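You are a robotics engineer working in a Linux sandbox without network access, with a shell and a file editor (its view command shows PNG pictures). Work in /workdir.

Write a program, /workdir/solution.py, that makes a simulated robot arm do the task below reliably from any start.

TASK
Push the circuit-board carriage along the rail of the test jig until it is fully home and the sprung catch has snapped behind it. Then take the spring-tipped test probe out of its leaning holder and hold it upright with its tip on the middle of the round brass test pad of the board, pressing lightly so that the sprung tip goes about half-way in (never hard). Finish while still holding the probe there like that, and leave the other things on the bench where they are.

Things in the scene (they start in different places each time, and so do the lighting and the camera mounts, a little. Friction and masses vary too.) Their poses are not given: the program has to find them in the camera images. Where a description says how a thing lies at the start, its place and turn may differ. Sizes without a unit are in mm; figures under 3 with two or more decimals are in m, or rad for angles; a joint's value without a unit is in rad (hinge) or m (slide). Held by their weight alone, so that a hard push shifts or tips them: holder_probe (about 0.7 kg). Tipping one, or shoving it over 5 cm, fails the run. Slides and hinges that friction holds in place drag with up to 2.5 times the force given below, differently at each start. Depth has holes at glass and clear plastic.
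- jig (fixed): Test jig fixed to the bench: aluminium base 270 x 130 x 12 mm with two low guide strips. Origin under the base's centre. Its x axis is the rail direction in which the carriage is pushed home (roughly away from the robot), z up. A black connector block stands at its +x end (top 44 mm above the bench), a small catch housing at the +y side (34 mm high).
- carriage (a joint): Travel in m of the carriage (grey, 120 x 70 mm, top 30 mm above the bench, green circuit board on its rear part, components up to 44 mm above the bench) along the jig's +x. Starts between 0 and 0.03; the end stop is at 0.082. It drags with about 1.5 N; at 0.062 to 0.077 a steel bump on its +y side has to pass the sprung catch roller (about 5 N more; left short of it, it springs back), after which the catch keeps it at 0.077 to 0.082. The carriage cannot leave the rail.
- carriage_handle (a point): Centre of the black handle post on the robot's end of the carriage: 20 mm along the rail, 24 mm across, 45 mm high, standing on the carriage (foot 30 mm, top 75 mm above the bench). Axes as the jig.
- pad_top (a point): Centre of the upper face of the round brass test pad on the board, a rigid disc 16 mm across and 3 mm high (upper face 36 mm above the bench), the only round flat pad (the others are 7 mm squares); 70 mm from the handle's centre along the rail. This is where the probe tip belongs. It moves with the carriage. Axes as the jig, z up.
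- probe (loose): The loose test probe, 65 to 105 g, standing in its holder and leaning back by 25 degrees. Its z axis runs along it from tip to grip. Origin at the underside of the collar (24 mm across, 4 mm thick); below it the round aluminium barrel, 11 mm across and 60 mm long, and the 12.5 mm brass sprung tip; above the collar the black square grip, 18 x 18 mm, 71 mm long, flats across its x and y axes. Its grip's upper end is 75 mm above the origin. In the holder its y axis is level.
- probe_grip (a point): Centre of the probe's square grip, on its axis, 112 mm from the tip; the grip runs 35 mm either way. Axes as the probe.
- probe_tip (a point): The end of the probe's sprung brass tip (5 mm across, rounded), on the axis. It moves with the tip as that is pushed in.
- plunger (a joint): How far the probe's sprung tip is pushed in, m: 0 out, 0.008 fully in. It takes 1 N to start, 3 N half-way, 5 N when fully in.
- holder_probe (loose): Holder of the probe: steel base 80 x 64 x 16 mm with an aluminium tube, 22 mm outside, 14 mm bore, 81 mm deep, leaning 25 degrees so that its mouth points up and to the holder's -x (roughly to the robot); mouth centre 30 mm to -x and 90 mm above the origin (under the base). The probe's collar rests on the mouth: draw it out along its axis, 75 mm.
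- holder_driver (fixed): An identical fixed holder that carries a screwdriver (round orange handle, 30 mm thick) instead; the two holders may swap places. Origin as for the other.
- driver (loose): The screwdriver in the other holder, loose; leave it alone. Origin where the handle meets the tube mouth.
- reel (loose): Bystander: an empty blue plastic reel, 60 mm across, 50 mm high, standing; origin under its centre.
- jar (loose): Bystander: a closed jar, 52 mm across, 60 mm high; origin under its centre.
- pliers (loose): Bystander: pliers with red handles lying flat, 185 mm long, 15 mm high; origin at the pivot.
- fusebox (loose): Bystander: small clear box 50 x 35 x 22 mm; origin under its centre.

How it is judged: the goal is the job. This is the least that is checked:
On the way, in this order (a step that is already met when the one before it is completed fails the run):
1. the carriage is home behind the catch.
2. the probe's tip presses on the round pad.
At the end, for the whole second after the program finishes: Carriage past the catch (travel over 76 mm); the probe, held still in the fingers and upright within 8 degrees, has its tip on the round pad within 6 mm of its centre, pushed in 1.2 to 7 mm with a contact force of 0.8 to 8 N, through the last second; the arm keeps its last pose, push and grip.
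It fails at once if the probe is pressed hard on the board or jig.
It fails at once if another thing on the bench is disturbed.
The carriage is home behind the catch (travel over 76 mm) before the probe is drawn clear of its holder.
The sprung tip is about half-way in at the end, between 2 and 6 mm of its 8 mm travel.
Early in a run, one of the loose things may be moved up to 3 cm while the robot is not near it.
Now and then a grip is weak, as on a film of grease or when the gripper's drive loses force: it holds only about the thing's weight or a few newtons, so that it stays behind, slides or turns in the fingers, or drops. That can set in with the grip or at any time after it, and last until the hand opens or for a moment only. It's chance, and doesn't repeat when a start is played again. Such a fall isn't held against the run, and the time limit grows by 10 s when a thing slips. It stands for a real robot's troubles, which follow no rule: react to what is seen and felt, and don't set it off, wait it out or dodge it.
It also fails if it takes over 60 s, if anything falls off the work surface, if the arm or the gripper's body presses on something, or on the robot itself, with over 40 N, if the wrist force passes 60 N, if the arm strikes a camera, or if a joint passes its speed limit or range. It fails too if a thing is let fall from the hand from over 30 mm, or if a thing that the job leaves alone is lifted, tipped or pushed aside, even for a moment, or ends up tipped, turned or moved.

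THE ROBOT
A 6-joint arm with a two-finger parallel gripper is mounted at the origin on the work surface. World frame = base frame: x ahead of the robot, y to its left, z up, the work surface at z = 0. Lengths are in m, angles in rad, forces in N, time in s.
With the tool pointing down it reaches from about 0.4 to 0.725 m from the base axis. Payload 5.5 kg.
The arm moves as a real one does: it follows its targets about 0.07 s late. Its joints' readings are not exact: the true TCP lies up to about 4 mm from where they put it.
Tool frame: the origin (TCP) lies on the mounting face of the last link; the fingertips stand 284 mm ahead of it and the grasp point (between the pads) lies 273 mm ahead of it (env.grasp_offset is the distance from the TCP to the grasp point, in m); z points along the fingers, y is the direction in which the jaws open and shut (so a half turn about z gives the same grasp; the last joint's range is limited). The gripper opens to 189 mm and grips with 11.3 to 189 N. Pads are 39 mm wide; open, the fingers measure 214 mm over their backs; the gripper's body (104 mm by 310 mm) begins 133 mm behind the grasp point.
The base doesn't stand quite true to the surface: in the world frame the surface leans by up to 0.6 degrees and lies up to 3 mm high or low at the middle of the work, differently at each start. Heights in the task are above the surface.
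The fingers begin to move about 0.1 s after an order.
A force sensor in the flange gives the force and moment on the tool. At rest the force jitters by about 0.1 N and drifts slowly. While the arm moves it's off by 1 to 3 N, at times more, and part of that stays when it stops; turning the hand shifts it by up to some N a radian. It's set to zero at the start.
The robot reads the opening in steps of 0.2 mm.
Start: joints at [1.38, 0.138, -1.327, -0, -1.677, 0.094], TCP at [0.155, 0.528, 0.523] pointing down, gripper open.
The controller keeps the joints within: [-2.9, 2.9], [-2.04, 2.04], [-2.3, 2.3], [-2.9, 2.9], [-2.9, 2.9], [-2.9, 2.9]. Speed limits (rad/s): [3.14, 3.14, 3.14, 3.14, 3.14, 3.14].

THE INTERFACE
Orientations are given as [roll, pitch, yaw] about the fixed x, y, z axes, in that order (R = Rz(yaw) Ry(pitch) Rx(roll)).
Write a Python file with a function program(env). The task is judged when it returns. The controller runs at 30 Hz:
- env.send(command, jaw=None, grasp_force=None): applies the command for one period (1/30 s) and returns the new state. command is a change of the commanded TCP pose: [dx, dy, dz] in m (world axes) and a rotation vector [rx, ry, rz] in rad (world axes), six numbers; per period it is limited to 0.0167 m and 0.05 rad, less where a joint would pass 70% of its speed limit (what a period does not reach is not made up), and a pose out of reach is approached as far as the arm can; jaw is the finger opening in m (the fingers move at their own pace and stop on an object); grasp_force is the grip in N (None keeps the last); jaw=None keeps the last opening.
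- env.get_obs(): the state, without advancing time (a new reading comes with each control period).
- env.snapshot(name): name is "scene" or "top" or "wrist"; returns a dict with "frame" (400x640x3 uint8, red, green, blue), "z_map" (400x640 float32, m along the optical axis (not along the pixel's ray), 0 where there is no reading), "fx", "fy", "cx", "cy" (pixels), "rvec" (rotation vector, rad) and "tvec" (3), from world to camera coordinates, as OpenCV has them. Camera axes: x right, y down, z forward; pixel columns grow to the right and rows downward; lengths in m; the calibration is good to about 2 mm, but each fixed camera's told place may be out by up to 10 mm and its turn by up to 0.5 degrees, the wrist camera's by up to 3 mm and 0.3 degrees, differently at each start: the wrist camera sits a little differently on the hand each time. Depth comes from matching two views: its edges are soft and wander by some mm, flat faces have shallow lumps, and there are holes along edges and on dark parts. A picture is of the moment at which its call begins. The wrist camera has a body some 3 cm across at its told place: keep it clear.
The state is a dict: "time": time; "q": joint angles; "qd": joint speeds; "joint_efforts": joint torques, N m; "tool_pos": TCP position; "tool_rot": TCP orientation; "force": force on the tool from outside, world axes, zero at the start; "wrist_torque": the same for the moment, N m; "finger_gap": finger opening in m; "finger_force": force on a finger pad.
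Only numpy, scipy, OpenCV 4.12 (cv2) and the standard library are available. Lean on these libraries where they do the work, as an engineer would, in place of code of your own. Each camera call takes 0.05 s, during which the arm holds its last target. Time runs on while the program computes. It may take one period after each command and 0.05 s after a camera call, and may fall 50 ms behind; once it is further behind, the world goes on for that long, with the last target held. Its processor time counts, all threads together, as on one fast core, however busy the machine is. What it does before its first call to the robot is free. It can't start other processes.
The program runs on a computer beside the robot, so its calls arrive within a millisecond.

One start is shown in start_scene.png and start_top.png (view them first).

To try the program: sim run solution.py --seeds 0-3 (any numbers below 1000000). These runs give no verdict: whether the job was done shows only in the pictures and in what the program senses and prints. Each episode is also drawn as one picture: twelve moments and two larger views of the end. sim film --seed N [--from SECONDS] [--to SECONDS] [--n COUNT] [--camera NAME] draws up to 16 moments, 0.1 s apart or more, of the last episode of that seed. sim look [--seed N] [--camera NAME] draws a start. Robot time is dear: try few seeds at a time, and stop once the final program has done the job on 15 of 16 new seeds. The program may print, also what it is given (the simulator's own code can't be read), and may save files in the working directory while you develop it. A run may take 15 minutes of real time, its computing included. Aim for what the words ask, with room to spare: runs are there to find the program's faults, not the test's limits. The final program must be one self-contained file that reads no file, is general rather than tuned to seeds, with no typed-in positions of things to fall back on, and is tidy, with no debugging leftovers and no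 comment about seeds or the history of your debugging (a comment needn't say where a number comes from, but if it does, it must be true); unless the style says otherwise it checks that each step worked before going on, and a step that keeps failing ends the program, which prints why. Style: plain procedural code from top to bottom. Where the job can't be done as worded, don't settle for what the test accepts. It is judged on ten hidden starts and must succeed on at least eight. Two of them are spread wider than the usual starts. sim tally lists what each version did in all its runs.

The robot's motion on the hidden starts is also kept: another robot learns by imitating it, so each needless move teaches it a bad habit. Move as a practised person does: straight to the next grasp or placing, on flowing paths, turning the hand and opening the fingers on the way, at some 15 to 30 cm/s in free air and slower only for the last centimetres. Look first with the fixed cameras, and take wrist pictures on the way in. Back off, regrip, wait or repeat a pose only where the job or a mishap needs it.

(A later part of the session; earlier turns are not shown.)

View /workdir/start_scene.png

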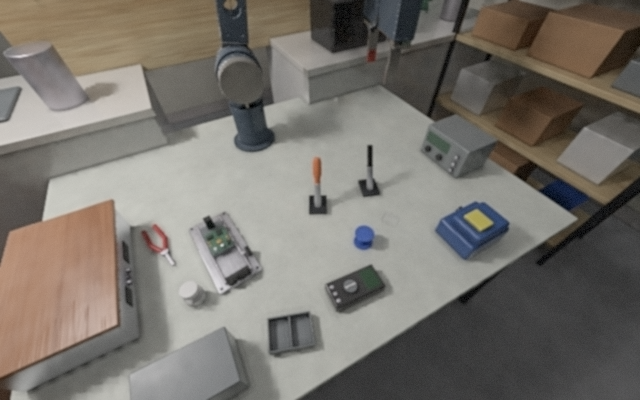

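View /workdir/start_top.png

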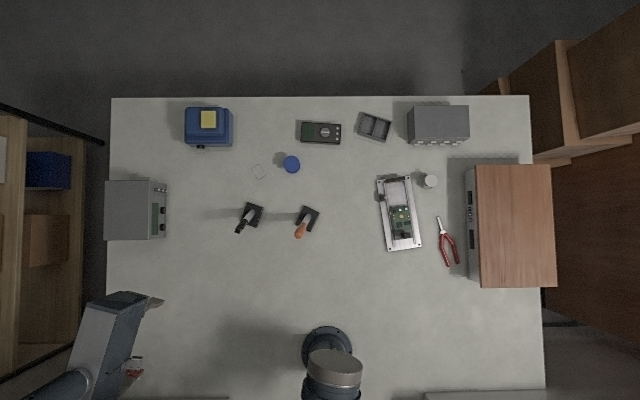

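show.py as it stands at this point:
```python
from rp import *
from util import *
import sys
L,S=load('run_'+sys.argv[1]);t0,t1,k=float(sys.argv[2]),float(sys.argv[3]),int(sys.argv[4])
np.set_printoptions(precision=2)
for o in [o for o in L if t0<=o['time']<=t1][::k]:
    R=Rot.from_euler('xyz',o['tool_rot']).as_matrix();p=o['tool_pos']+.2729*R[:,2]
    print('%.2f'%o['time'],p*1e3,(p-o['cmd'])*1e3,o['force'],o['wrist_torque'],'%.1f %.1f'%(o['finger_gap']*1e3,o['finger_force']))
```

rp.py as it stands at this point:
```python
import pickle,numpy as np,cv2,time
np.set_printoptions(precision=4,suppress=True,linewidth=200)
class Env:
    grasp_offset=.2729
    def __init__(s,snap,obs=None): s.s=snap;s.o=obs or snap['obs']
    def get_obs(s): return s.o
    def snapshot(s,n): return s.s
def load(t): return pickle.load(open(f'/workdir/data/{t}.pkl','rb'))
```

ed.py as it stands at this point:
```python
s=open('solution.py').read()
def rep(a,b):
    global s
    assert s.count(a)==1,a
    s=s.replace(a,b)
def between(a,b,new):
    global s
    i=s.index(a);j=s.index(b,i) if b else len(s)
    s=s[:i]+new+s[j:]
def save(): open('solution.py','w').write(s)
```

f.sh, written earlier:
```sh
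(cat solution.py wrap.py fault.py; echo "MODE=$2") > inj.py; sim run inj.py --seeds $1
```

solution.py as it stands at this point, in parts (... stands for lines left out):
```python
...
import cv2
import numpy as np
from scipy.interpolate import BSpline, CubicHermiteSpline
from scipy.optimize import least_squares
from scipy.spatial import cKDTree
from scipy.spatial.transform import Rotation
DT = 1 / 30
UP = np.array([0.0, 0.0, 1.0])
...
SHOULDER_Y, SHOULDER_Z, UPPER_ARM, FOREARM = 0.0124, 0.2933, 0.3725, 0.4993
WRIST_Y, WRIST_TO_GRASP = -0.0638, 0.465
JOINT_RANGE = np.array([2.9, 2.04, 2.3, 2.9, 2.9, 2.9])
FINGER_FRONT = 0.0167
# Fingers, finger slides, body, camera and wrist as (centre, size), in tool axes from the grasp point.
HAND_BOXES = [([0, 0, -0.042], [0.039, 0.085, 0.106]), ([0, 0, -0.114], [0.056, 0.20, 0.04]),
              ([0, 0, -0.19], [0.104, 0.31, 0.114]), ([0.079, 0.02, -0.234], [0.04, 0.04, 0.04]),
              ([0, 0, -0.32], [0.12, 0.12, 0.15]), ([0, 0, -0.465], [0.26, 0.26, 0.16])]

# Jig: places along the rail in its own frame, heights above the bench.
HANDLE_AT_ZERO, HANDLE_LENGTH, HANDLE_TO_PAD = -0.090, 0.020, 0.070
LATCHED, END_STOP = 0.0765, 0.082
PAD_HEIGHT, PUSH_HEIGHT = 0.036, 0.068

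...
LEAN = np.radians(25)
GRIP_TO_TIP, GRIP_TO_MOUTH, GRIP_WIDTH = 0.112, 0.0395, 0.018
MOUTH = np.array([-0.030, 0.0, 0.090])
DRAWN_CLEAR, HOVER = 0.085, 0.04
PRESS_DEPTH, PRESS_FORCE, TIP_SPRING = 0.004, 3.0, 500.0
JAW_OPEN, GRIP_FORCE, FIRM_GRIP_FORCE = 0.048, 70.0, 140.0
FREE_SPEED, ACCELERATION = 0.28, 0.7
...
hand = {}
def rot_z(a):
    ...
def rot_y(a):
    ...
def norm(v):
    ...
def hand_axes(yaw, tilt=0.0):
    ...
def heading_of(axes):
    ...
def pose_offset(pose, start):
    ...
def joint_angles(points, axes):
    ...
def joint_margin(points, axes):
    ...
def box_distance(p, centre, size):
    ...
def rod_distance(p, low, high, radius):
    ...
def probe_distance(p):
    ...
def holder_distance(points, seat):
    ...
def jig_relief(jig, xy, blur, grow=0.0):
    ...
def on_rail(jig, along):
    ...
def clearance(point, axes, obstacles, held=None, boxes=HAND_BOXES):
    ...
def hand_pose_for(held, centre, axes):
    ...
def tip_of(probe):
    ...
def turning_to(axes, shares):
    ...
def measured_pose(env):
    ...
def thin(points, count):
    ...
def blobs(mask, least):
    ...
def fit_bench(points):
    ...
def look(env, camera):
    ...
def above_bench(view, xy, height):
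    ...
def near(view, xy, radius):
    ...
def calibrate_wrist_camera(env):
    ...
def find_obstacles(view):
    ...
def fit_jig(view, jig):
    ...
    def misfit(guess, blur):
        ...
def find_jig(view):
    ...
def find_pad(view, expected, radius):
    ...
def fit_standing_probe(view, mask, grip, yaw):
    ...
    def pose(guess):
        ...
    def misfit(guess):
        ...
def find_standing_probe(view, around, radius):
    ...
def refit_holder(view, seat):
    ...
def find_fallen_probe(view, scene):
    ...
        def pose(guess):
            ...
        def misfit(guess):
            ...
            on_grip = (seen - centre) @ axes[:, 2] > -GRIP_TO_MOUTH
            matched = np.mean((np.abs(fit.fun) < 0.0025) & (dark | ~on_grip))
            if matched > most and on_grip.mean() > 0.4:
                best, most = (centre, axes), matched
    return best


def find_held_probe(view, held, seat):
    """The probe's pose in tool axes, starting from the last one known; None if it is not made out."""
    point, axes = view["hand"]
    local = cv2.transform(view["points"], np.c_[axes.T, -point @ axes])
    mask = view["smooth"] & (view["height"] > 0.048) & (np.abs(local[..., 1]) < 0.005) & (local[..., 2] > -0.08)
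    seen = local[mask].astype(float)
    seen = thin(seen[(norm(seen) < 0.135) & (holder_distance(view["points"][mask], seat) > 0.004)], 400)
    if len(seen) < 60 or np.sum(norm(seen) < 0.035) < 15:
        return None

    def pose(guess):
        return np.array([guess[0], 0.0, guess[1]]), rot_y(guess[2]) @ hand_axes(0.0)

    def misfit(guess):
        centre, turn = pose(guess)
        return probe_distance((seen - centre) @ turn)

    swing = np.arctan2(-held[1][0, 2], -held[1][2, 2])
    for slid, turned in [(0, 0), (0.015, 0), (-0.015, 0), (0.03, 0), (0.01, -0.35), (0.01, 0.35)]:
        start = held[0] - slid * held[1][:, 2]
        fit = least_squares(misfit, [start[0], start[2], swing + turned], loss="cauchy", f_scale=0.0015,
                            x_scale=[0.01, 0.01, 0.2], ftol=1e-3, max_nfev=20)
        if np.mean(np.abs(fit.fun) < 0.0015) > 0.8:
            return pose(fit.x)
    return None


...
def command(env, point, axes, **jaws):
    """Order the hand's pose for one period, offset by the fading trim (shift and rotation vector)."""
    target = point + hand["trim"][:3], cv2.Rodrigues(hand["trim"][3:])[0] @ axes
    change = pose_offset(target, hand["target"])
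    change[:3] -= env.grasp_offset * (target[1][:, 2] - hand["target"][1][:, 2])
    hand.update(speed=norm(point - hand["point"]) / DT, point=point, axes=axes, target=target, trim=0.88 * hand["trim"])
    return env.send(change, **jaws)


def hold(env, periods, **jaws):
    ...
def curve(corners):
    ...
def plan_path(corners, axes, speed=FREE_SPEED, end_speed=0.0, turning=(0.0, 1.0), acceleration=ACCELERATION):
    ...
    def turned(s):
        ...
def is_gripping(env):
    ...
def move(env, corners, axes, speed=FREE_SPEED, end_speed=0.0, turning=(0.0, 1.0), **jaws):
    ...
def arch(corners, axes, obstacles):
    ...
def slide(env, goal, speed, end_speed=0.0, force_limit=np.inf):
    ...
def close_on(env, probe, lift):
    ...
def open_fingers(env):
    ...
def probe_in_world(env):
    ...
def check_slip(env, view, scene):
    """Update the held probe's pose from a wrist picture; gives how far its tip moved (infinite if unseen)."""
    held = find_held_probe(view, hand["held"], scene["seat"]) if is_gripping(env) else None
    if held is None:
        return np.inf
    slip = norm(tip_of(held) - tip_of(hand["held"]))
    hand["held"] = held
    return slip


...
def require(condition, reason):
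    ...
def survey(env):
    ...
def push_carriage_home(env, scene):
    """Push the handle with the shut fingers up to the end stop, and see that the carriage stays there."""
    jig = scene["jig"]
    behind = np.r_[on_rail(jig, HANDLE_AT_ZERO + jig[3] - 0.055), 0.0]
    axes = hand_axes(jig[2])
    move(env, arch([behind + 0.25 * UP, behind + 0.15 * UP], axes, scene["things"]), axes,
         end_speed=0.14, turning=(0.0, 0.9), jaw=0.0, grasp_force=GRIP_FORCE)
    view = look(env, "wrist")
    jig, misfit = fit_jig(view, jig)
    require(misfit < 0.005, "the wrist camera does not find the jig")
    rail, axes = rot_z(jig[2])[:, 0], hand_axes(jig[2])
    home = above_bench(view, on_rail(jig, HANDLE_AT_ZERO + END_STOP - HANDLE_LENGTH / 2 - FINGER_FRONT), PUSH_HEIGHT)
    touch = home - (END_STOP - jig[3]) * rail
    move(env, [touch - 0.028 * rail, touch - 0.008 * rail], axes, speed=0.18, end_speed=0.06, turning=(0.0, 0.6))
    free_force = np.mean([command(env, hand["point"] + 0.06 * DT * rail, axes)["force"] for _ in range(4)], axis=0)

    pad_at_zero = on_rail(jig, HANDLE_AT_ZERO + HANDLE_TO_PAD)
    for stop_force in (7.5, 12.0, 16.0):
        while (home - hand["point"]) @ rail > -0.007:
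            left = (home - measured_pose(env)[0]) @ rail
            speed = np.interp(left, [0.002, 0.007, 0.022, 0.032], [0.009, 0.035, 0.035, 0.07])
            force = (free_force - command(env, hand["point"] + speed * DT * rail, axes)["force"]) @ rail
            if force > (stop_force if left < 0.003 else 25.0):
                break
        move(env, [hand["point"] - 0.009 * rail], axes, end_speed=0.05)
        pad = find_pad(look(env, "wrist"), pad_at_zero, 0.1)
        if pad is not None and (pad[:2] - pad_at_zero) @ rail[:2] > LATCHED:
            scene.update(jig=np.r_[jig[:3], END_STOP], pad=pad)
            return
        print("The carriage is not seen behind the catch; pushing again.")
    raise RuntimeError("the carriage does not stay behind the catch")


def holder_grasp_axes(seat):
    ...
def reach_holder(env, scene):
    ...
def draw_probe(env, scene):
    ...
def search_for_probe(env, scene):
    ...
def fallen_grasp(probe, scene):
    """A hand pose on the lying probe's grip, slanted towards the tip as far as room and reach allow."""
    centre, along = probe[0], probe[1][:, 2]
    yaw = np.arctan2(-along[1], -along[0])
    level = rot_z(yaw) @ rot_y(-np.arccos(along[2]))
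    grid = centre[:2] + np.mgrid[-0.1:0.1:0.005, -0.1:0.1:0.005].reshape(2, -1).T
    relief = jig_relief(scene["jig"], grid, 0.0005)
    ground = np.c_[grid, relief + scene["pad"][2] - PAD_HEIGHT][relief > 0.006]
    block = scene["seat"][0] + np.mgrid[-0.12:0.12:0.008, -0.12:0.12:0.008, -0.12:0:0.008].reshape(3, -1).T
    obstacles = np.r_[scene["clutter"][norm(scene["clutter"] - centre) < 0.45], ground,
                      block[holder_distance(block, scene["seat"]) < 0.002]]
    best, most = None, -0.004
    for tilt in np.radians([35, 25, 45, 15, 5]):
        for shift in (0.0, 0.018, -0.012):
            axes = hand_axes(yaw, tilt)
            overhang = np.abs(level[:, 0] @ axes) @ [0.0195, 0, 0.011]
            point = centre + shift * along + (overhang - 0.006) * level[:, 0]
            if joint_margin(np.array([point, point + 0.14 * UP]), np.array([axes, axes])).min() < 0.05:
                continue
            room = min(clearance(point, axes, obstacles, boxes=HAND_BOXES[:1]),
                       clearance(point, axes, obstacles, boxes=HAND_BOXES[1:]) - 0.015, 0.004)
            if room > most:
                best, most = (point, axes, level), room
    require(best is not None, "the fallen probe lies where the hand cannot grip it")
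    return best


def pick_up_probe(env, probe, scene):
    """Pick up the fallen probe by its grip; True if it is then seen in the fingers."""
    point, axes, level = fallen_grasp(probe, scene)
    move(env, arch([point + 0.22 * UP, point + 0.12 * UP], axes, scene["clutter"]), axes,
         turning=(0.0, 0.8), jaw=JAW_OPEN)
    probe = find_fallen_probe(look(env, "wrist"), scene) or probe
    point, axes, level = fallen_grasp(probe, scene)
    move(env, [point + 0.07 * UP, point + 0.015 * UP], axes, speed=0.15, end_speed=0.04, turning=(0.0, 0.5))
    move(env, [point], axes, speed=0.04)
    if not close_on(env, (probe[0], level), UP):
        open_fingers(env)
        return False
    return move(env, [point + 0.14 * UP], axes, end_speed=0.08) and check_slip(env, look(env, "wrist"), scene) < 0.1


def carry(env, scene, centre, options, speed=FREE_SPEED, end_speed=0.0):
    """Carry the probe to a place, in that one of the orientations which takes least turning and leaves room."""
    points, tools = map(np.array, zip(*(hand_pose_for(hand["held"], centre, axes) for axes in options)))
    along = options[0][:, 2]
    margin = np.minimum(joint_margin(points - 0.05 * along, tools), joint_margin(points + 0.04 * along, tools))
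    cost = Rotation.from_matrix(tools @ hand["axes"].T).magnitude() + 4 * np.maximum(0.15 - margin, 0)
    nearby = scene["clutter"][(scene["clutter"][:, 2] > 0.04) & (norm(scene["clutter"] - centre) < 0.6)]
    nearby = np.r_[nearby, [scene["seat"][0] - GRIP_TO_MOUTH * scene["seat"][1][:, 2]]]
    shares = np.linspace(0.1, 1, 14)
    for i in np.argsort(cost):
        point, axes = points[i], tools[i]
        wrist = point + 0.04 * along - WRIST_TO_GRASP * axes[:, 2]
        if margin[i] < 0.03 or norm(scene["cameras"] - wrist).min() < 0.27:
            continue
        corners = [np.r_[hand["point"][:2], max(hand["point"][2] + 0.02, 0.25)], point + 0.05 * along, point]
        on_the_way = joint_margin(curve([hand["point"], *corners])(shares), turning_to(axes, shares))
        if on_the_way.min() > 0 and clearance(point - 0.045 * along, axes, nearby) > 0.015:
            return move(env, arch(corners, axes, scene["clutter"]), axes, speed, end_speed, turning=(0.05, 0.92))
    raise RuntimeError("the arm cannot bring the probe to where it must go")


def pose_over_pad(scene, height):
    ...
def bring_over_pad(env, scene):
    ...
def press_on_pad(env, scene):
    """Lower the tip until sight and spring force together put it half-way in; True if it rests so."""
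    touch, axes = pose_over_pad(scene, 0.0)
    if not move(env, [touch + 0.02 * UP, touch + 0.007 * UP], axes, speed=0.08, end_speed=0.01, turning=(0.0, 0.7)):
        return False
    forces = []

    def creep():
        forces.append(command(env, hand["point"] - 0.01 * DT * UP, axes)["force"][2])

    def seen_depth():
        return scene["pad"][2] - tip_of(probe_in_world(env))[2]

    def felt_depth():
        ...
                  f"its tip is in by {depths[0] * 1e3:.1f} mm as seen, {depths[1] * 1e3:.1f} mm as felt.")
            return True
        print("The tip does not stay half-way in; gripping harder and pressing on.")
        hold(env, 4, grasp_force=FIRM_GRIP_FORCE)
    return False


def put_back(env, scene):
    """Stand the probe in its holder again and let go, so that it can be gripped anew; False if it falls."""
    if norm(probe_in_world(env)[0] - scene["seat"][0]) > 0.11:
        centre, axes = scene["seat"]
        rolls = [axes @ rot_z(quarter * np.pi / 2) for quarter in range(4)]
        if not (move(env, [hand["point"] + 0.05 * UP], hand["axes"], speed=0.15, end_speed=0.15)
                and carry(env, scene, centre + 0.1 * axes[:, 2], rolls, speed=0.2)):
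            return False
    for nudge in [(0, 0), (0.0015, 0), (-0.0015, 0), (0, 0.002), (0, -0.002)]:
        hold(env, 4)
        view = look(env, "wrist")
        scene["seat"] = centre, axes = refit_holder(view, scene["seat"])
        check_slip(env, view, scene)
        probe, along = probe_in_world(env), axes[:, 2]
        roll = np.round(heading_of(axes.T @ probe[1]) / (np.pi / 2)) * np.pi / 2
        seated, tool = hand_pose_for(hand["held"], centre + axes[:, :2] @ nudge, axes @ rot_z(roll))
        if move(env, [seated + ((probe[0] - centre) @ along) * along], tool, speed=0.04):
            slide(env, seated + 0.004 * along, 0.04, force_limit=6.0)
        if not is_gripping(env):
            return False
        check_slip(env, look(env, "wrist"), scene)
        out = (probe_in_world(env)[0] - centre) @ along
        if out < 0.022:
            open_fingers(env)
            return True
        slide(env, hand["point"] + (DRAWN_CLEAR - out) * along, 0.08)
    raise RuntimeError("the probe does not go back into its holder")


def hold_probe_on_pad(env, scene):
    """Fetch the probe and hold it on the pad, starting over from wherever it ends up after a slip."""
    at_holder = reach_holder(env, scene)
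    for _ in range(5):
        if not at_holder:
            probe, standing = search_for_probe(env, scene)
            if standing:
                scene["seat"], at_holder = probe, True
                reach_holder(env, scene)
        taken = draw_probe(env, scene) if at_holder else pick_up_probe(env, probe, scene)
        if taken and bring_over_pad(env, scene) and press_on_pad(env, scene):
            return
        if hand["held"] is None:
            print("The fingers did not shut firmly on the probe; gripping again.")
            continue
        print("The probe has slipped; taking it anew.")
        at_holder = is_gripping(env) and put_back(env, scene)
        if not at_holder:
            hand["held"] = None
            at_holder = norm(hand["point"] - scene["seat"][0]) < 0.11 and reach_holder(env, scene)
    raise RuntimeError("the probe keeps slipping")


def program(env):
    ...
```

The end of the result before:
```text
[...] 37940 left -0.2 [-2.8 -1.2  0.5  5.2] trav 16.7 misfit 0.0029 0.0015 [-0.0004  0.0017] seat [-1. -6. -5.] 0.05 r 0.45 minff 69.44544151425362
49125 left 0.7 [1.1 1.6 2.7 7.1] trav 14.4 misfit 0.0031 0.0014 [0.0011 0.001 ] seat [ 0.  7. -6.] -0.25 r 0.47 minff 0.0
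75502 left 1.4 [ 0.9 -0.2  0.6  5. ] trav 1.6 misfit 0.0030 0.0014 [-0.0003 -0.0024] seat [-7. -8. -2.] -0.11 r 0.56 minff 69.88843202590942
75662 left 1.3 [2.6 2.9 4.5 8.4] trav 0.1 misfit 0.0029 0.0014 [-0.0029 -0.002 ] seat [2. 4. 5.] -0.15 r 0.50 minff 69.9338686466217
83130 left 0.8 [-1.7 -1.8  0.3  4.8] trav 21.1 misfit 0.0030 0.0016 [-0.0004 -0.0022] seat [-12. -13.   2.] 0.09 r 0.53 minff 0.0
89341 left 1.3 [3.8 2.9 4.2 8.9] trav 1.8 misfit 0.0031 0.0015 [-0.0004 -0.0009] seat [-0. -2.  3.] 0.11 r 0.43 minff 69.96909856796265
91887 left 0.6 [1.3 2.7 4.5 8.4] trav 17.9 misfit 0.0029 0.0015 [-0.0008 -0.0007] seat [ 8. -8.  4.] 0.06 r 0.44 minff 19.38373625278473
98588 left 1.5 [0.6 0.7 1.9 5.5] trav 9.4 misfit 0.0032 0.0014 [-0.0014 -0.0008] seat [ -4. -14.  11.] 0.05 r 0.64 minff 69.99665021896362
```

```bash
cd /workdir; python3 show.py 37940 3.4 3.8 1; python3 show.py 37940 4.85 5.3 1; python3 -c "
from rp import *
for t in ('13643','91887'):
  L,S=load('run_'+t);print([(round(o['time'],2),round(o['finger_force'])) for o in L if .015<o['finger_gap']<.019 and o['finger_force']<65])"
```

```text
3.40 [392.11 -43.49  76.96] [-1.9   3.03  7.94] [-0.08 -5.18 -1.41] [ 0.17  0.08 -0.16] 0.5 0.0
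3.43 [393.61 -44.94  73.26] [-2.2   3.08  6.11] [ 0.32 -4.39 -1.57] [ 0.14  0.05 -0.16] 0.5 0.0
3.47 [395.04 -46.49  70.23] [-2.67  3.06  4.11] [ 1.97 -5.    1.14] [ 0.12 -0.23 -0.16] 0.5 0.0
3.50 [395.5  -48.04  67.24] [-4.03  2.92  1.43] [ 3.14 -5.96 -0.36] [ 0.12 -0.24 -0.17] 0.5 0.0
3.53 [395.32 -49.56  64.66] [-5.8   2.63 -1.15] [-0.87 -5.27 -4.38] [ 0.12  0.13 -0.16] 0.5 0.0
3.57 [395.62 -51.    63.27] [-7.08  2.41 -2.55] [-2.17 -4.85 -2.55] [ 0.07  0.19 -0.14] 0.5 0.0
3.60 [396.92 -52.3   62.89] [-7.37  2.33 -2.92] [-1.87 -4.56 -1.47] [ 0.1   0.13 -0.15] 0.5 0.0
3.63 [398.88 -53.58  63.08] [-7.    2.27 -2.74] [-0.81 -5.19 -0.49] [ 0.11  0.04 -0.15] 0.5 0.0
3.67 [401.08 -54.82  63.47] [-6.64  2.45 -2.35] [-0.75 -4.7  -0.4 ] [ 0.16  0.03 -0.17] 0.5 0.0
3.70 [403.4  -56.17  63.88] [-6.17  2.52 -1.93] [-1.34 -4.85  0.66] [ 0.15 -0.   -0.15] 0.5 0.0
3.73 [405.66 -57.55  64.26] [-5.76  2.57 -1.56] [-7.64  0.57  0.99] [ 0.78  1.27 -0.17] 0.5 1.3
3.77 [407.54 -58.94  64.42] [-5.73  2.59 -1.4 ] [-2.98 -2.79 -2.84] [ 0.71  0.9  -0.13] 0.5 1.6
3.80 [409.5  -60.37  64.55] [-5.62  2.59 -1.27] [-3.64 -4.13 -3.28] [ 0.52  1.04 -0.15] 0.5 1.7
4.87 [456.15 -93.81  66.5 ] [0.17 0.58 0.69] [ 0.07 -2.84  1.1 ] [ 0.95  0.38 -0.09] 0.5 1.5
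4.90 [456.6  -94.15  66.49] [0.35 0.45 0.67] [-0.03 -2.6   1.72] [ 1.03  0.35 -0.09] 0.5 1.5
4.93 [456.93 -94.42  66.51] [0.44 0.36 0.69] [ 0.27 -2.2   1.93] [ 1.07  0.3  -0.09] 0.5 1.5
4.97 [457.18 -94.61  66.48] [0.45 0.36 0.67] [-0.22 -2.15  2.42] [ 1.12  0.27 -0.08] 0.5 1.5
5.00 [457.38 -94.8   66.48] [0.42 0.34 0.67] [-0.46 -1.55  2.82] [ 1.17  0.26 -0.08] 0.5 1.5
5.03 [457.59 -94.93  66.47] [0.39 0.4  0.65] [-0.23 -1.68  3.22] [ 1.21  0.24 -0.07] 0.5 1.5
5.07 [457.79 -95.12  66.46] [0.35 0.4  0.65] [-0.38 -2.27  2.94] [ 1.14  0.29 -0.08] 0.5 1.5
5.10 [457.93 -95.25  66.43] [0.26 0.44 0.62] [-3.77  0.67  6.49] [ 2.02  1.12 -0.05] 0.5 3.6
5.13 [458.03 -95.32  66.4 ] [0.12 0.56 0.59] [-12.33   6.94  15.45] [ 3.73  3.61 -0.08] 0.5 9.0
5.17 [458.03 -95.34  66.36] [0.65 0.12 0.55] [-15.31   9.46  20.9 ] [ 4.47  4.64 -0.08] 0.5 11.3
5.20 [458.01 -95.34  66.36] [ 1.77 -0.75  0.55] [-13.9    8.82  19.19] [ 4.26  4.11 -0.08] 0.5 10.2
5.23 [458.09 -95.35  66.53] [ 3.59 -2.1   0.71] [-12.96   5.87   4.07] [ 3.62  3.85 -0.08] 0.5 8.7
5.27 [458.06 -95.15  67.  ] [ 5.67 -3.52  1.19] [-2.93 -4.69 -5.77] [ 0.65  1.37 -0.15] 0.5 2.2
5.30 [457.58 -94.72  67.83] [ 6.8  -4.33  2.02] [ 1.66 -6.13  0.96] [ 0.04 -0.05 -0.15] 0.5 0.0
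[(9.67, 52), (9.7, 21), (9.73, 16), (9.77, 15), (9.8, 15), (9.83, 15), (9.87, 15), (9.9, 15), (9.93, 15), (9.97, 15), (10.0, 15), (10.03, 15), (10.07, 15), (10.1, 15), (10.13, 15), (10.17, 15), (10.2, 15), (10.23, 15), (10.27, 15), (10.3, 15), (10.33, 15), (10.37, 15)]
[(8.33, 32), (8.37, 22), (8.4, 20), (8.43, 20), (8.47, 19), (8.5, 19), (8.53, 19), (8.57, 19), (8.6, 19), (8.63, 19), (8.67, 19), (8.7, 19), (8.73, 19), (8.77, 19), (8.8, 19), (8.83, 19), (8.87, 19), (8.9, 19), (8.93, 19), (8.97, 19), (9.0, 19), (9.08, 19), (9.12, 19), (9.15, 19), (9.18, 19), (9.22, 19), (9.25, 19), (9.28, 19), (9.32, 19), (9.35, 19), (9.38, 19), (9.42, 19), (9.45, 19), (9.48, 19), (9.52, 19), (9.55, 19), (9.58, 19), (9.62, 19), (9.65, 19), (9.68, 19), (9.72, 19), (9.75, 19), (9.78, 19), (9.82, 19), (9.85, 19), (9.88, 19), (9.92, 19), (9.95, 19), (9.98, 19), (10.02, 19), (10.05, 19), (10.08, 19), (10.12, 19), (10.15, 19), (10.18, 19), (10.22, 19), (10.25, 19), (10.28, 19), (10.32, 19), (10.35, 19), (10.38, 19), (10.42, 19), (10.45, 19), (10.48, 19), (10.52, 19), (10.55, 19), (10.58, 19), (10.67, 19), (10.7, 19), (10.73, 19), (10.77, 19), (10.8, 19), (10.83, 19), (10.87, 19), (10.9, 19), (10.93, 19), (10.97, 19), (11.0, 19), (11.03, 19), (11.07, 19), (11.1, 19), (11.13, 19), (11.17, 19), (11.2, 19), (11.23, 19), (11.27, 19), (11.3, 19), (11.33, 19), (11.37, 19), (11.4, 19), (11.43, 19), (11.47, 19), (11.5, 19), (11.53, 19), (11.57, 19), (11.6, 19), (11.63, 19), (11.67, 19), (11.7, 19), (11.73, 19), (11.77, 19), (11.8, 19), (11.83, 19), (11.87, 19), (11.9, 19), (11.93, 19), (11.97, 19), (12.0, 19), (12.03, 19), (12.07, 19), (12.1, 19), (12.13, 19), (12.17, 19), (12.2, 19), (12.23, 19), (12.27, 19), (12.3, 19), (12.33, 19), (12.37, 19), (12.4, 19), (12.43, 19), (12.47, 19), (12.5, 19), (12.53, 19), (12.57, 19), (12.65, 19), (12.68, 19), (12.72, 19), (12.75, 19), (12.78, 19), (12.82, 19), (12.85, 19), (12.88, 19), (12.92, 19), (12.95, 19), (12.98, 19), (13.02, 19), (13.05, 19), (13.08, 19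), (13.12, 19), (13.15, 19), (13.18, 19), (13.22, 19), (13.25, 19), (13.28, 19), (13.32, 19), (13.35, 19), (13.38, 19), (13.42, 19), (13.45, 19), (13.48, 19), (13.52, 19), (13.55, 19), (13.58, 19), (13.62, 19)]
```

```bash
cd /workdir; python3 - <<'E'
from ed import *
rep("[0.002, 0.007, 0.022, 0.032], [0.009, 0.035, 0.035, 0.07]","[0.002, 0.008, 0.022, 0.032], [0.006, 0.035, 0.035, 0.07]")
rep("if left < 0.003 else","if left < 0.005 else")
rep("(7.5, 12.0, 16.0)","(7.0, 12.0, 16.0)")
rep("[0.26, 0.26, 0.16]","[0.24, 0.24, 0.15]")
rep("axes, nearby) > 0.015","axes, nearby) > 0.012")
rep("def find_held_probe(view, held, seat):","def find_held_probe(view, held, scene):")
rep('find_held_probe(view, hand["held"], scene["seat"])','find_held_probe(view, hand["held"], scene)')
between("    seen = local[mask].astype(float)","    if len(seen) < 60",'''    seen, world = local[mask].astype(float), view["points"][mask]
    free = ((holder_distance(world, scene["seat"]) > 0.004)
            & (view["height"][mask] > jig_relief(scene["jig"], world[:, :2], 0.001, grow=0.008) + 0.005))
    seen = thin(seen[free & (norm(seen) < 0.135)], 400)
''')
rep('''    return env.send(change, **jaws)''','''    if hand["held"] is not None and env.get_obs()["finger_force"] < 0.5 * GRIP_FORCE:
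        jaws["grasp_force"] = FIRM_GRIP_FORCE  # squeeze harder as soon as the grip is felt to slacken
    return env.send(change, **jaws)''')
between("    def creep():","def put_back(",'''    def creep(speed):
        forces.append(command(env, hand["point"] - speed * DT * UP, axes)["force"][2])

    def seen_depth():
        return scene["pad"][2] - tip_of(probe_in_world(env))[2]

    def depths():
        felt = PRESS_DEPTH + (np.mean(forces[-4:]) - free_force - PRESS_FORCE) / TIP_SPRING
        return np.array([seen_depth(), felt])

    while seen_depth() < -0.0015 or len(forces) < 4:
        creep(0.01)
        if len(forces) > 6 and min(forces[-2:]) - np.median(forces[:6]) > PRESS_FORCE + 1:
            return False
    free_force = np.median(forces[-12:])
    for _ in range(3):
        while depths().mean() > PRESS_DEPTH + 0.0008 and seen_depth() > 0.002:
            creep(-0.005)
        while depths().mean() < PRESS_DEPTH - 0.0008 and depths().max() < 0.0065:
            creep(0.01)
        hold(env, 4)
        forces += [hold(env, 8)[2]] * 4
        slip = check_slip(env, look(env, "wrist"), scene)
        probe, (seen, felt) = probe_in_world(env), depths()
        off_centre, lean = norm((tip_of(probe) - scene["pad"])[:2]), np.degrees(np.arccos(min(probe[1][2, 2], 1)))
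        if np.isinf(slip) or off_centre > 0.0035 or lean > 5:
            return False
        if slip < 0.0015 and abs((seen + felt) / 2 - PRESS_DEPTH) < 0.0011 and abs(seen - felt) < 0.0035:
            print(f"Probe on the pad, {off_centre * 1e3:.1f} mm off centre and leaning {lean:.1f} degrees; "
                  f"its tip is in by {seen * 1e3:.1f} mm as seen, {felt * 1e3:.1f} mm as felt.")
            return True
        print("The tip does not rest half-way in; gripping harder and setting it again.")
        hold(env, 4, grasp_force=FIRM_GRIP_FORCE)
    return False


''')
between('        if hand["held"] is None:\n            print("The fingers','    raise RuntimeError("the probe keeps','''        print("The probe is not held as it should be; taking it anew.")
        at_holder = hand["held"] is not None and is_gripping(env) and put_back(env, scene)
        if not at_holder:
            hand["held"] = None
            over_holder = norm(hand["point"] - scene["seat"][0] - 0.05 * scene["seat"][1][:, 2]) < 0.07
            at_holder = over_holder and reach_holder(env, scene)
''')
rep("the probe keeps slipping","the grip on the probe keeps failing")
rep("    point, axes, level = fallen_grasp(probe, scene)\n    move(env, arch","    point, axes, _ = fallen_grasp(probe, scene)\n    move(env, arch")
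rep("as far as room and reach allow.\"\"\"","as far as room and reach allow.\n\n    Also gives the probe's axes once the fingers have squared it up.\"\"\"")
save()
E
cat >> fault.py <<'E'
_sv=survey
def survey(env):
    s=_sv(env)
    if MODE[0]=='moved': s['seat']=(s['seat'][0]+MODE[1],s['seat'][1])
    return s
E
sh f.sh 15 "('moved',[.018,.024,0])"; sh f.sh 6 "('open',62,8,.03)"; sh f.sh 9 "('open',48,8,.03)"; sh f.sh 12 "('open',2,19,.02)"; awk 'length>120' solution.py; sed -n '/-- moving/,$p' solution.py | head -150
```

```text
seed 15: ran (16.48 s)
  peaks (forces smoothed over 0.04 s; joint_speed as a share of its limit): {'wrist_N': 22.47, 'joint_speed': 0.33}
  printed:
      pad [ 0.5332 -0.1547  0.034 ] d 81.3
      t=9.9 slip 1.5 [-1.8768  0.      1.8983] swing 13.6 ff 69
      t=12.0 slip 0.4 [-1.7489  0.      2.0861] swing 13.7 ff 69
      pad [ 0.5342 -0.157   0.0337] d 2.5
      t=14.1 slip 0.1 [-1.7164  0.      2.0249] swing 13.7 ff 69
    Probe on the pad, 0.4 mm off centre and leaning 0.0 degrees; its tip is in by 4.2 mm as seen, 3.9 mm as felt.
    log 37940
seed 15 drawn, picture: /workdir/pics/film_39_15.png
1 run
seed 6: ran (24.37 s)
  peaks (forces smoothed over 0.04 s; joint_speed as a share of its limit): {'wrist_N': 10.48, 'joint_speed': 0.41}
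  printed:
      pad [ 0.6193 -0.1831  0.0401] d 81.7
      t=10.4 slip 0.3 [-2.3592  0.      1.9262] swing 13.2 ff 69
    The probe is not held as it should be; taking it anew.
      fallen (array([ 0.412 , -0.0156,  0.0161]), array([-0.8879, -0.4593, -0.0269]))
      fallen (array([ 0.4095, -0.0192,  0.016 ]), array([-0.8868, -0.4613, -0.0277]))
      t=16.6 slip 1.2 [-2.1308  0.      7.4117] swing 86.7 ff 70
      t=19.8 slip 0.5 [-1.6074  0.      7.4014] swing 86.7 ff 70
      pad None None
    The pad is not in sight from here; aiming at where it was last seen.
      t=22.0 slip 0.2 [-1.4691  0.      7.4162] swing 86.6 ff 70
    Probe on the pad, 0.2 mm off centre and leaning 0.1 degrees; its tip is in by 5.5 mm as seen, 2.3 mm as felt.
    log 02972
seed 6 drawn, picture: /workdir/pics/film_40_6.png
1 run
seed 9: ran (24.85 s)
  peaks (forces smoothed over 0.04 s; joint_speed as a share of its limit): {'wrist_N': 11.57, 'joint_speed': 0.53}
  printed:
      pad [ 0.6586 -0.1217  0.0361] d 81.1
      t=10.3 slip 1.4 [-2.2012  0.      2.7145] swing 12.6 ff 70
    The probe is not held as it should be; taking it anew.
      fallen (array([0.4569, 0.1494, 0.0102]), array([-0.5976,  0.8009, -0.0384]))
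      fallen (array([0.4568, 0.1528, 0.0094]), array([-0.5858,  0.8094, -0.0413]))
      t=17.0 slip 1.3 [ 6.5855  0.     22.0364] swing 57.4 ff 70
      t=20.0 slip 28.7 [ 1.5594  0.     26.5706] swing 46.1 ff 140
    The probe has shifted in the fingers; gripping harder and aiming anew.
      t=20.3 slip 0.2 [ 1.3516  0.     26.5885] swing 46.2 ff 140
      pad [ 0.6597 -0.1224  0.0359] d 1.2
      t=22.4 slip 0.1 [ 1.2485  0.     26.5044] swing 46.2 ff 140
    Probe on the pad, 0.3 mm off centre and leaning 0.0 degrees; its tip is in by 4.3 mm as seen, 4.2 mm as felt.
    log 83130
seed 9 drawn, picture: /workdir/pics/film_41_9.png
1 run
seed 12: ran (17.3 s)
  peaks (forces smoothed over 0.04 s; joint_speed as a share of its limit): {'wrist_N': 11.7, 'joint_speed': 0.3}
  printed:
      pad [ 0.6074 -0.      0.0395] d 80.2
    The probe is not held as it should be; taking it anew.
      t=11.2 slip 1.1 [-0.8052  0.      1.39  ] swing 12.5 ff 70
      t=12.8 slip 0.4 [-0.8149  0.      1.4205] swing 12.8 ff 70
      pad [ 0.6082 -0.0002  0.0403] d 0.8
      t=14.9 slip 0.0 [-0.8472  0.      1.4602] swing 12.8 ff 70
    Probe on the pad, 0.4 mm off centre and leaning 0.0 degrees; its tip is in by 4.7 mm as seen, 3.7 mm as felt.
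    log 98588
seed 12 drawn, picture: /workdir/pics/film_42_12.png
1 run
# ---------------------------------------------------------------- moving

def command(env, point, axes, **jaws):
    """Order the hand's pose for one period, offset by the fading trim (shift and rotation vector)."""
    target = point + hand["trim"][:3], cv2.Rodrigues(hand["trim"][3:])[0] @ axes
    change = pose_offset(target, hand["target"])
    change[:3] -= env.grasp_offset * (target[1][:, 2] - hand["target"][1][:, 2])
    hand.update(speed=norm(point - hand["point"]) / DT, point=point, axes=axes, target=target, trim=0.88 * hand["trim"])
    if hand["held"] is not None and env.get_obs()["finger_force"] < 0.5 * GRIP_FORCE:
        jaws["grasp_force"] = FIRM_GRIP_FORCE  # squeeze harder as soon as the grip is felt to slacken
    return env.send(change, **jaws)


def hold(env, periods, **jaws):
    """Stand still; gives the mean force on the tool."""
    return np.mean([command(env, hand["point"], hand["axes"], **jaws)["force"] for _ in range(periods)], axis=0)


def curve(corners):
    """Smooth curve over 0..1 from the first corner to the last, rounding those between."""
    degree = min(2, len(corners) - 1)
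    knots = np.r_[[0] * degree, np.linspace(0, 1, len(corners) - degree + 1), [1] * degree]
    return BSpline(knots, np.array(corners), degree)


def plan_path(corners, axes, speed=FREE_SPEED, end_speed=0.0, turning=(0.0, 1.0), acceleration=ACCELERATION):
    """Hand poses, one a period, along a rounded path; the hand turns over the given share of its length."""
    path = curve([hand["point"], *corners])
    u = np.linspace(0, 1, 80)
    points = path(u)
    chords = np.diff(points, axis=0)
    steps = np.maximum(norm(chords), 1e-7)
    length = np.r_[0, np.cumsum(steps)]

    def turned(s):
        return turning_to(axes, np.interp(s / length[-1], turning, [0, 1]))

    frames = turned(length)
    joint_steps = np.abs(np.diff(np.unwrap(joint_angles(points, frames), axis=0), axis=0)).max(axis=1)
    turn_steps = np.linalg.norm(np.diff(frames, axis=0), axis=(1, 2)) / np.sqrt(2)
    wrist_steps = norm(np.diff(points - WRIST_TO_GRASP * frames[:, :, 2], axis=0))
    bends = norm(np.gradient(chords / steps[:, None], axis=0)) / steps
    limit = steps / np.maximum.reduce([steps / speed, joint_steps / 1.7, turn_steps / 1.2, wrist_steps / 0.42,
                                       steps * np.sqrt(bends / acceleration)])
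    v = np.r_[min(hand["speed"], limit[0]), np.minimum(limit[:-1], limit[1:]), min(end_speed, limit[-1])]
    gained = 2 * acceleration * np.abs(length[:, None] - length)
    v = np.sqrt((v ** 2 + gained).min(axis=1))
    times = np.r_[0, np.cumsum(2 * steps / (v[:-1] + v[1:]))]
    count = int(np.ceil(times[-1] / DT))
    s = CubicHermiteSpline(times, length, v)(np.arange(1, count + 1) / count * times[-1])
    return list(zip(path(np.interp(s, length, u)), turned(s)))


def is_gripping(env):
    return -0.003 < env.get_obs()["finger_gap"] - GRIP_WIDTH < 0.008


def move(env, corners, axes, speed=FREE_SPEED, end_speed=0.0, turning=(0.0, 1.0), **jaws):
    """Follow a rounded path; if a held probe leaves the fingers, brake and give False."""
    for point, frame in plan_path(corners, axes, speed, end_speed, turning):
        step = point - hand["point"]
        command(env, point, frame, **jaws)
        if hand["held"] is not None and not is_gripping(env):
            for share in np.linspace(0.9, 0, 8):
                command(env, hand["point"] + share * step, frame)
            return False
    return True


def arch(corners, axes, obstacles):
    """Raise a path's inner corners until hand and probe pass well clear of the taller obstacles."""
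    corners = np.array(corners)
    shares = np.linspace(0.15, 0.85, 12)
    frames = turning_to(axes, shares)
    middle, span = (corners[-1] + hand["point"]) / 2, norm(corners[-1] - hand["point"]) / 2
    tall = obstacles[(obstacles[:, 2] > 0.105) & (norm(obstacles - middle) < span + 0.2)]
    for _ in range(8):
        points = curve([hand["point"], *corners])(shares)
        if all(clearance(*pose, tall, hand["held"], HAND_BOXES[:3]) > 0.028 for pose in zip(points, frames)):
            break
        corners[:-1, 2] += 0.015
    return corners


def slide(env, goal, speed, end_speed=0.0, force_limit=np.inf):
    """Move the probe straight, trimming out what sticking joints fall behind; False if it is blocked or lost."""
    direction = (goal - hand["point"]) / norm(goal - hand["point"])
    free_force, trail = env.get_obs()["force"], [hand["point"]] * 3
    for point, axes in plan_path([goal], hand["axes"], speed, end_speed, acceleration=0.3):
        force = (free_force - command(env, point, axes)["force"]) @ direction
        if force > force_limit or not is_gripping(env):
            return False
        trail.append(point)
        due = (trail[-2] + trail[-3]) / 2
        hand["trim"] += 0.25 * pose_offset((due, axes), measured_pose(env))
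    return True


def close_on(env, probe, lift):
    """Shut the fingers on the probe, whose world pose is given; True if they stop firmly at its width.

    Meanwhile the target eases towards the coming lift. That takes up the joints' stiction, above all the
    elbow's, so that the lift starts straight."""
    base, shoulder = joint_angles(hand["point"][None], hand["axes"][None])[0, :2]
    elbow = SHOULDER_Z * UP + UPPER_ARM * (rot_z(base) @ rot_y(shoulder))[:, 2]
    unbend = -0.0017 * rot_z(base)[:, 1]
    for _ in range(14):
        hand["trim"] += np.r_[np.cross(unbend, hand["point"] - elbow), unbend]
        state = command(env, hand["point"] + 0.01 * DT * lift, hand["axes"], jaw=0.0, grasp_force=GRIP_FORCE)
        if state["finger_force"] > 0.7 * GRIP_FORCE:
            point, axes = measured_pose(env)
            hand["trim"] += pose_offset((hand["point"], hand["axes"]), (point, axes))
            hand.update(point=point, axes=axes, held=((probe[0] - point) @ axes * [1, 0, 1], axes.T @ probe[1]))
            return is_gripping(env)
    return False


def open_fingers(env):
    hand["held"] = None
    hold(env, 9, jaw=JAW_OPEN)


def probe_in_world(env):
    point, axes = measured_pose(env)
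    return point + axes @ hand["held"][0], axes @ hand["held"][1]


def check_slip(env, view, scene):
    """Update the held probe's pose from a wrist picture; gives how far its tip moved (infinite if unseen)."""
    held = find_held_probe(view, hand["held"], scene) if is_gripping(env) else None
    if held is None:
        return np.inf
    slip = norm(tip_of(held) - tip_of(hand["held"]))
    hand["held"] = held
    return slip


# ---------------------------------------------------------------- the steps of the job

def require(condition, reason):
    if not condition:
        raise RuntimeError(reason)


def survey(env):
    """Find the jig, the probe's seat in its holder and everything else from the fixed cameras."""
    top, side = look(env, "top"), look(env, "scene")
    jig = find_jig(top)
    if jig is None:
        jig = find_jig(side)
```

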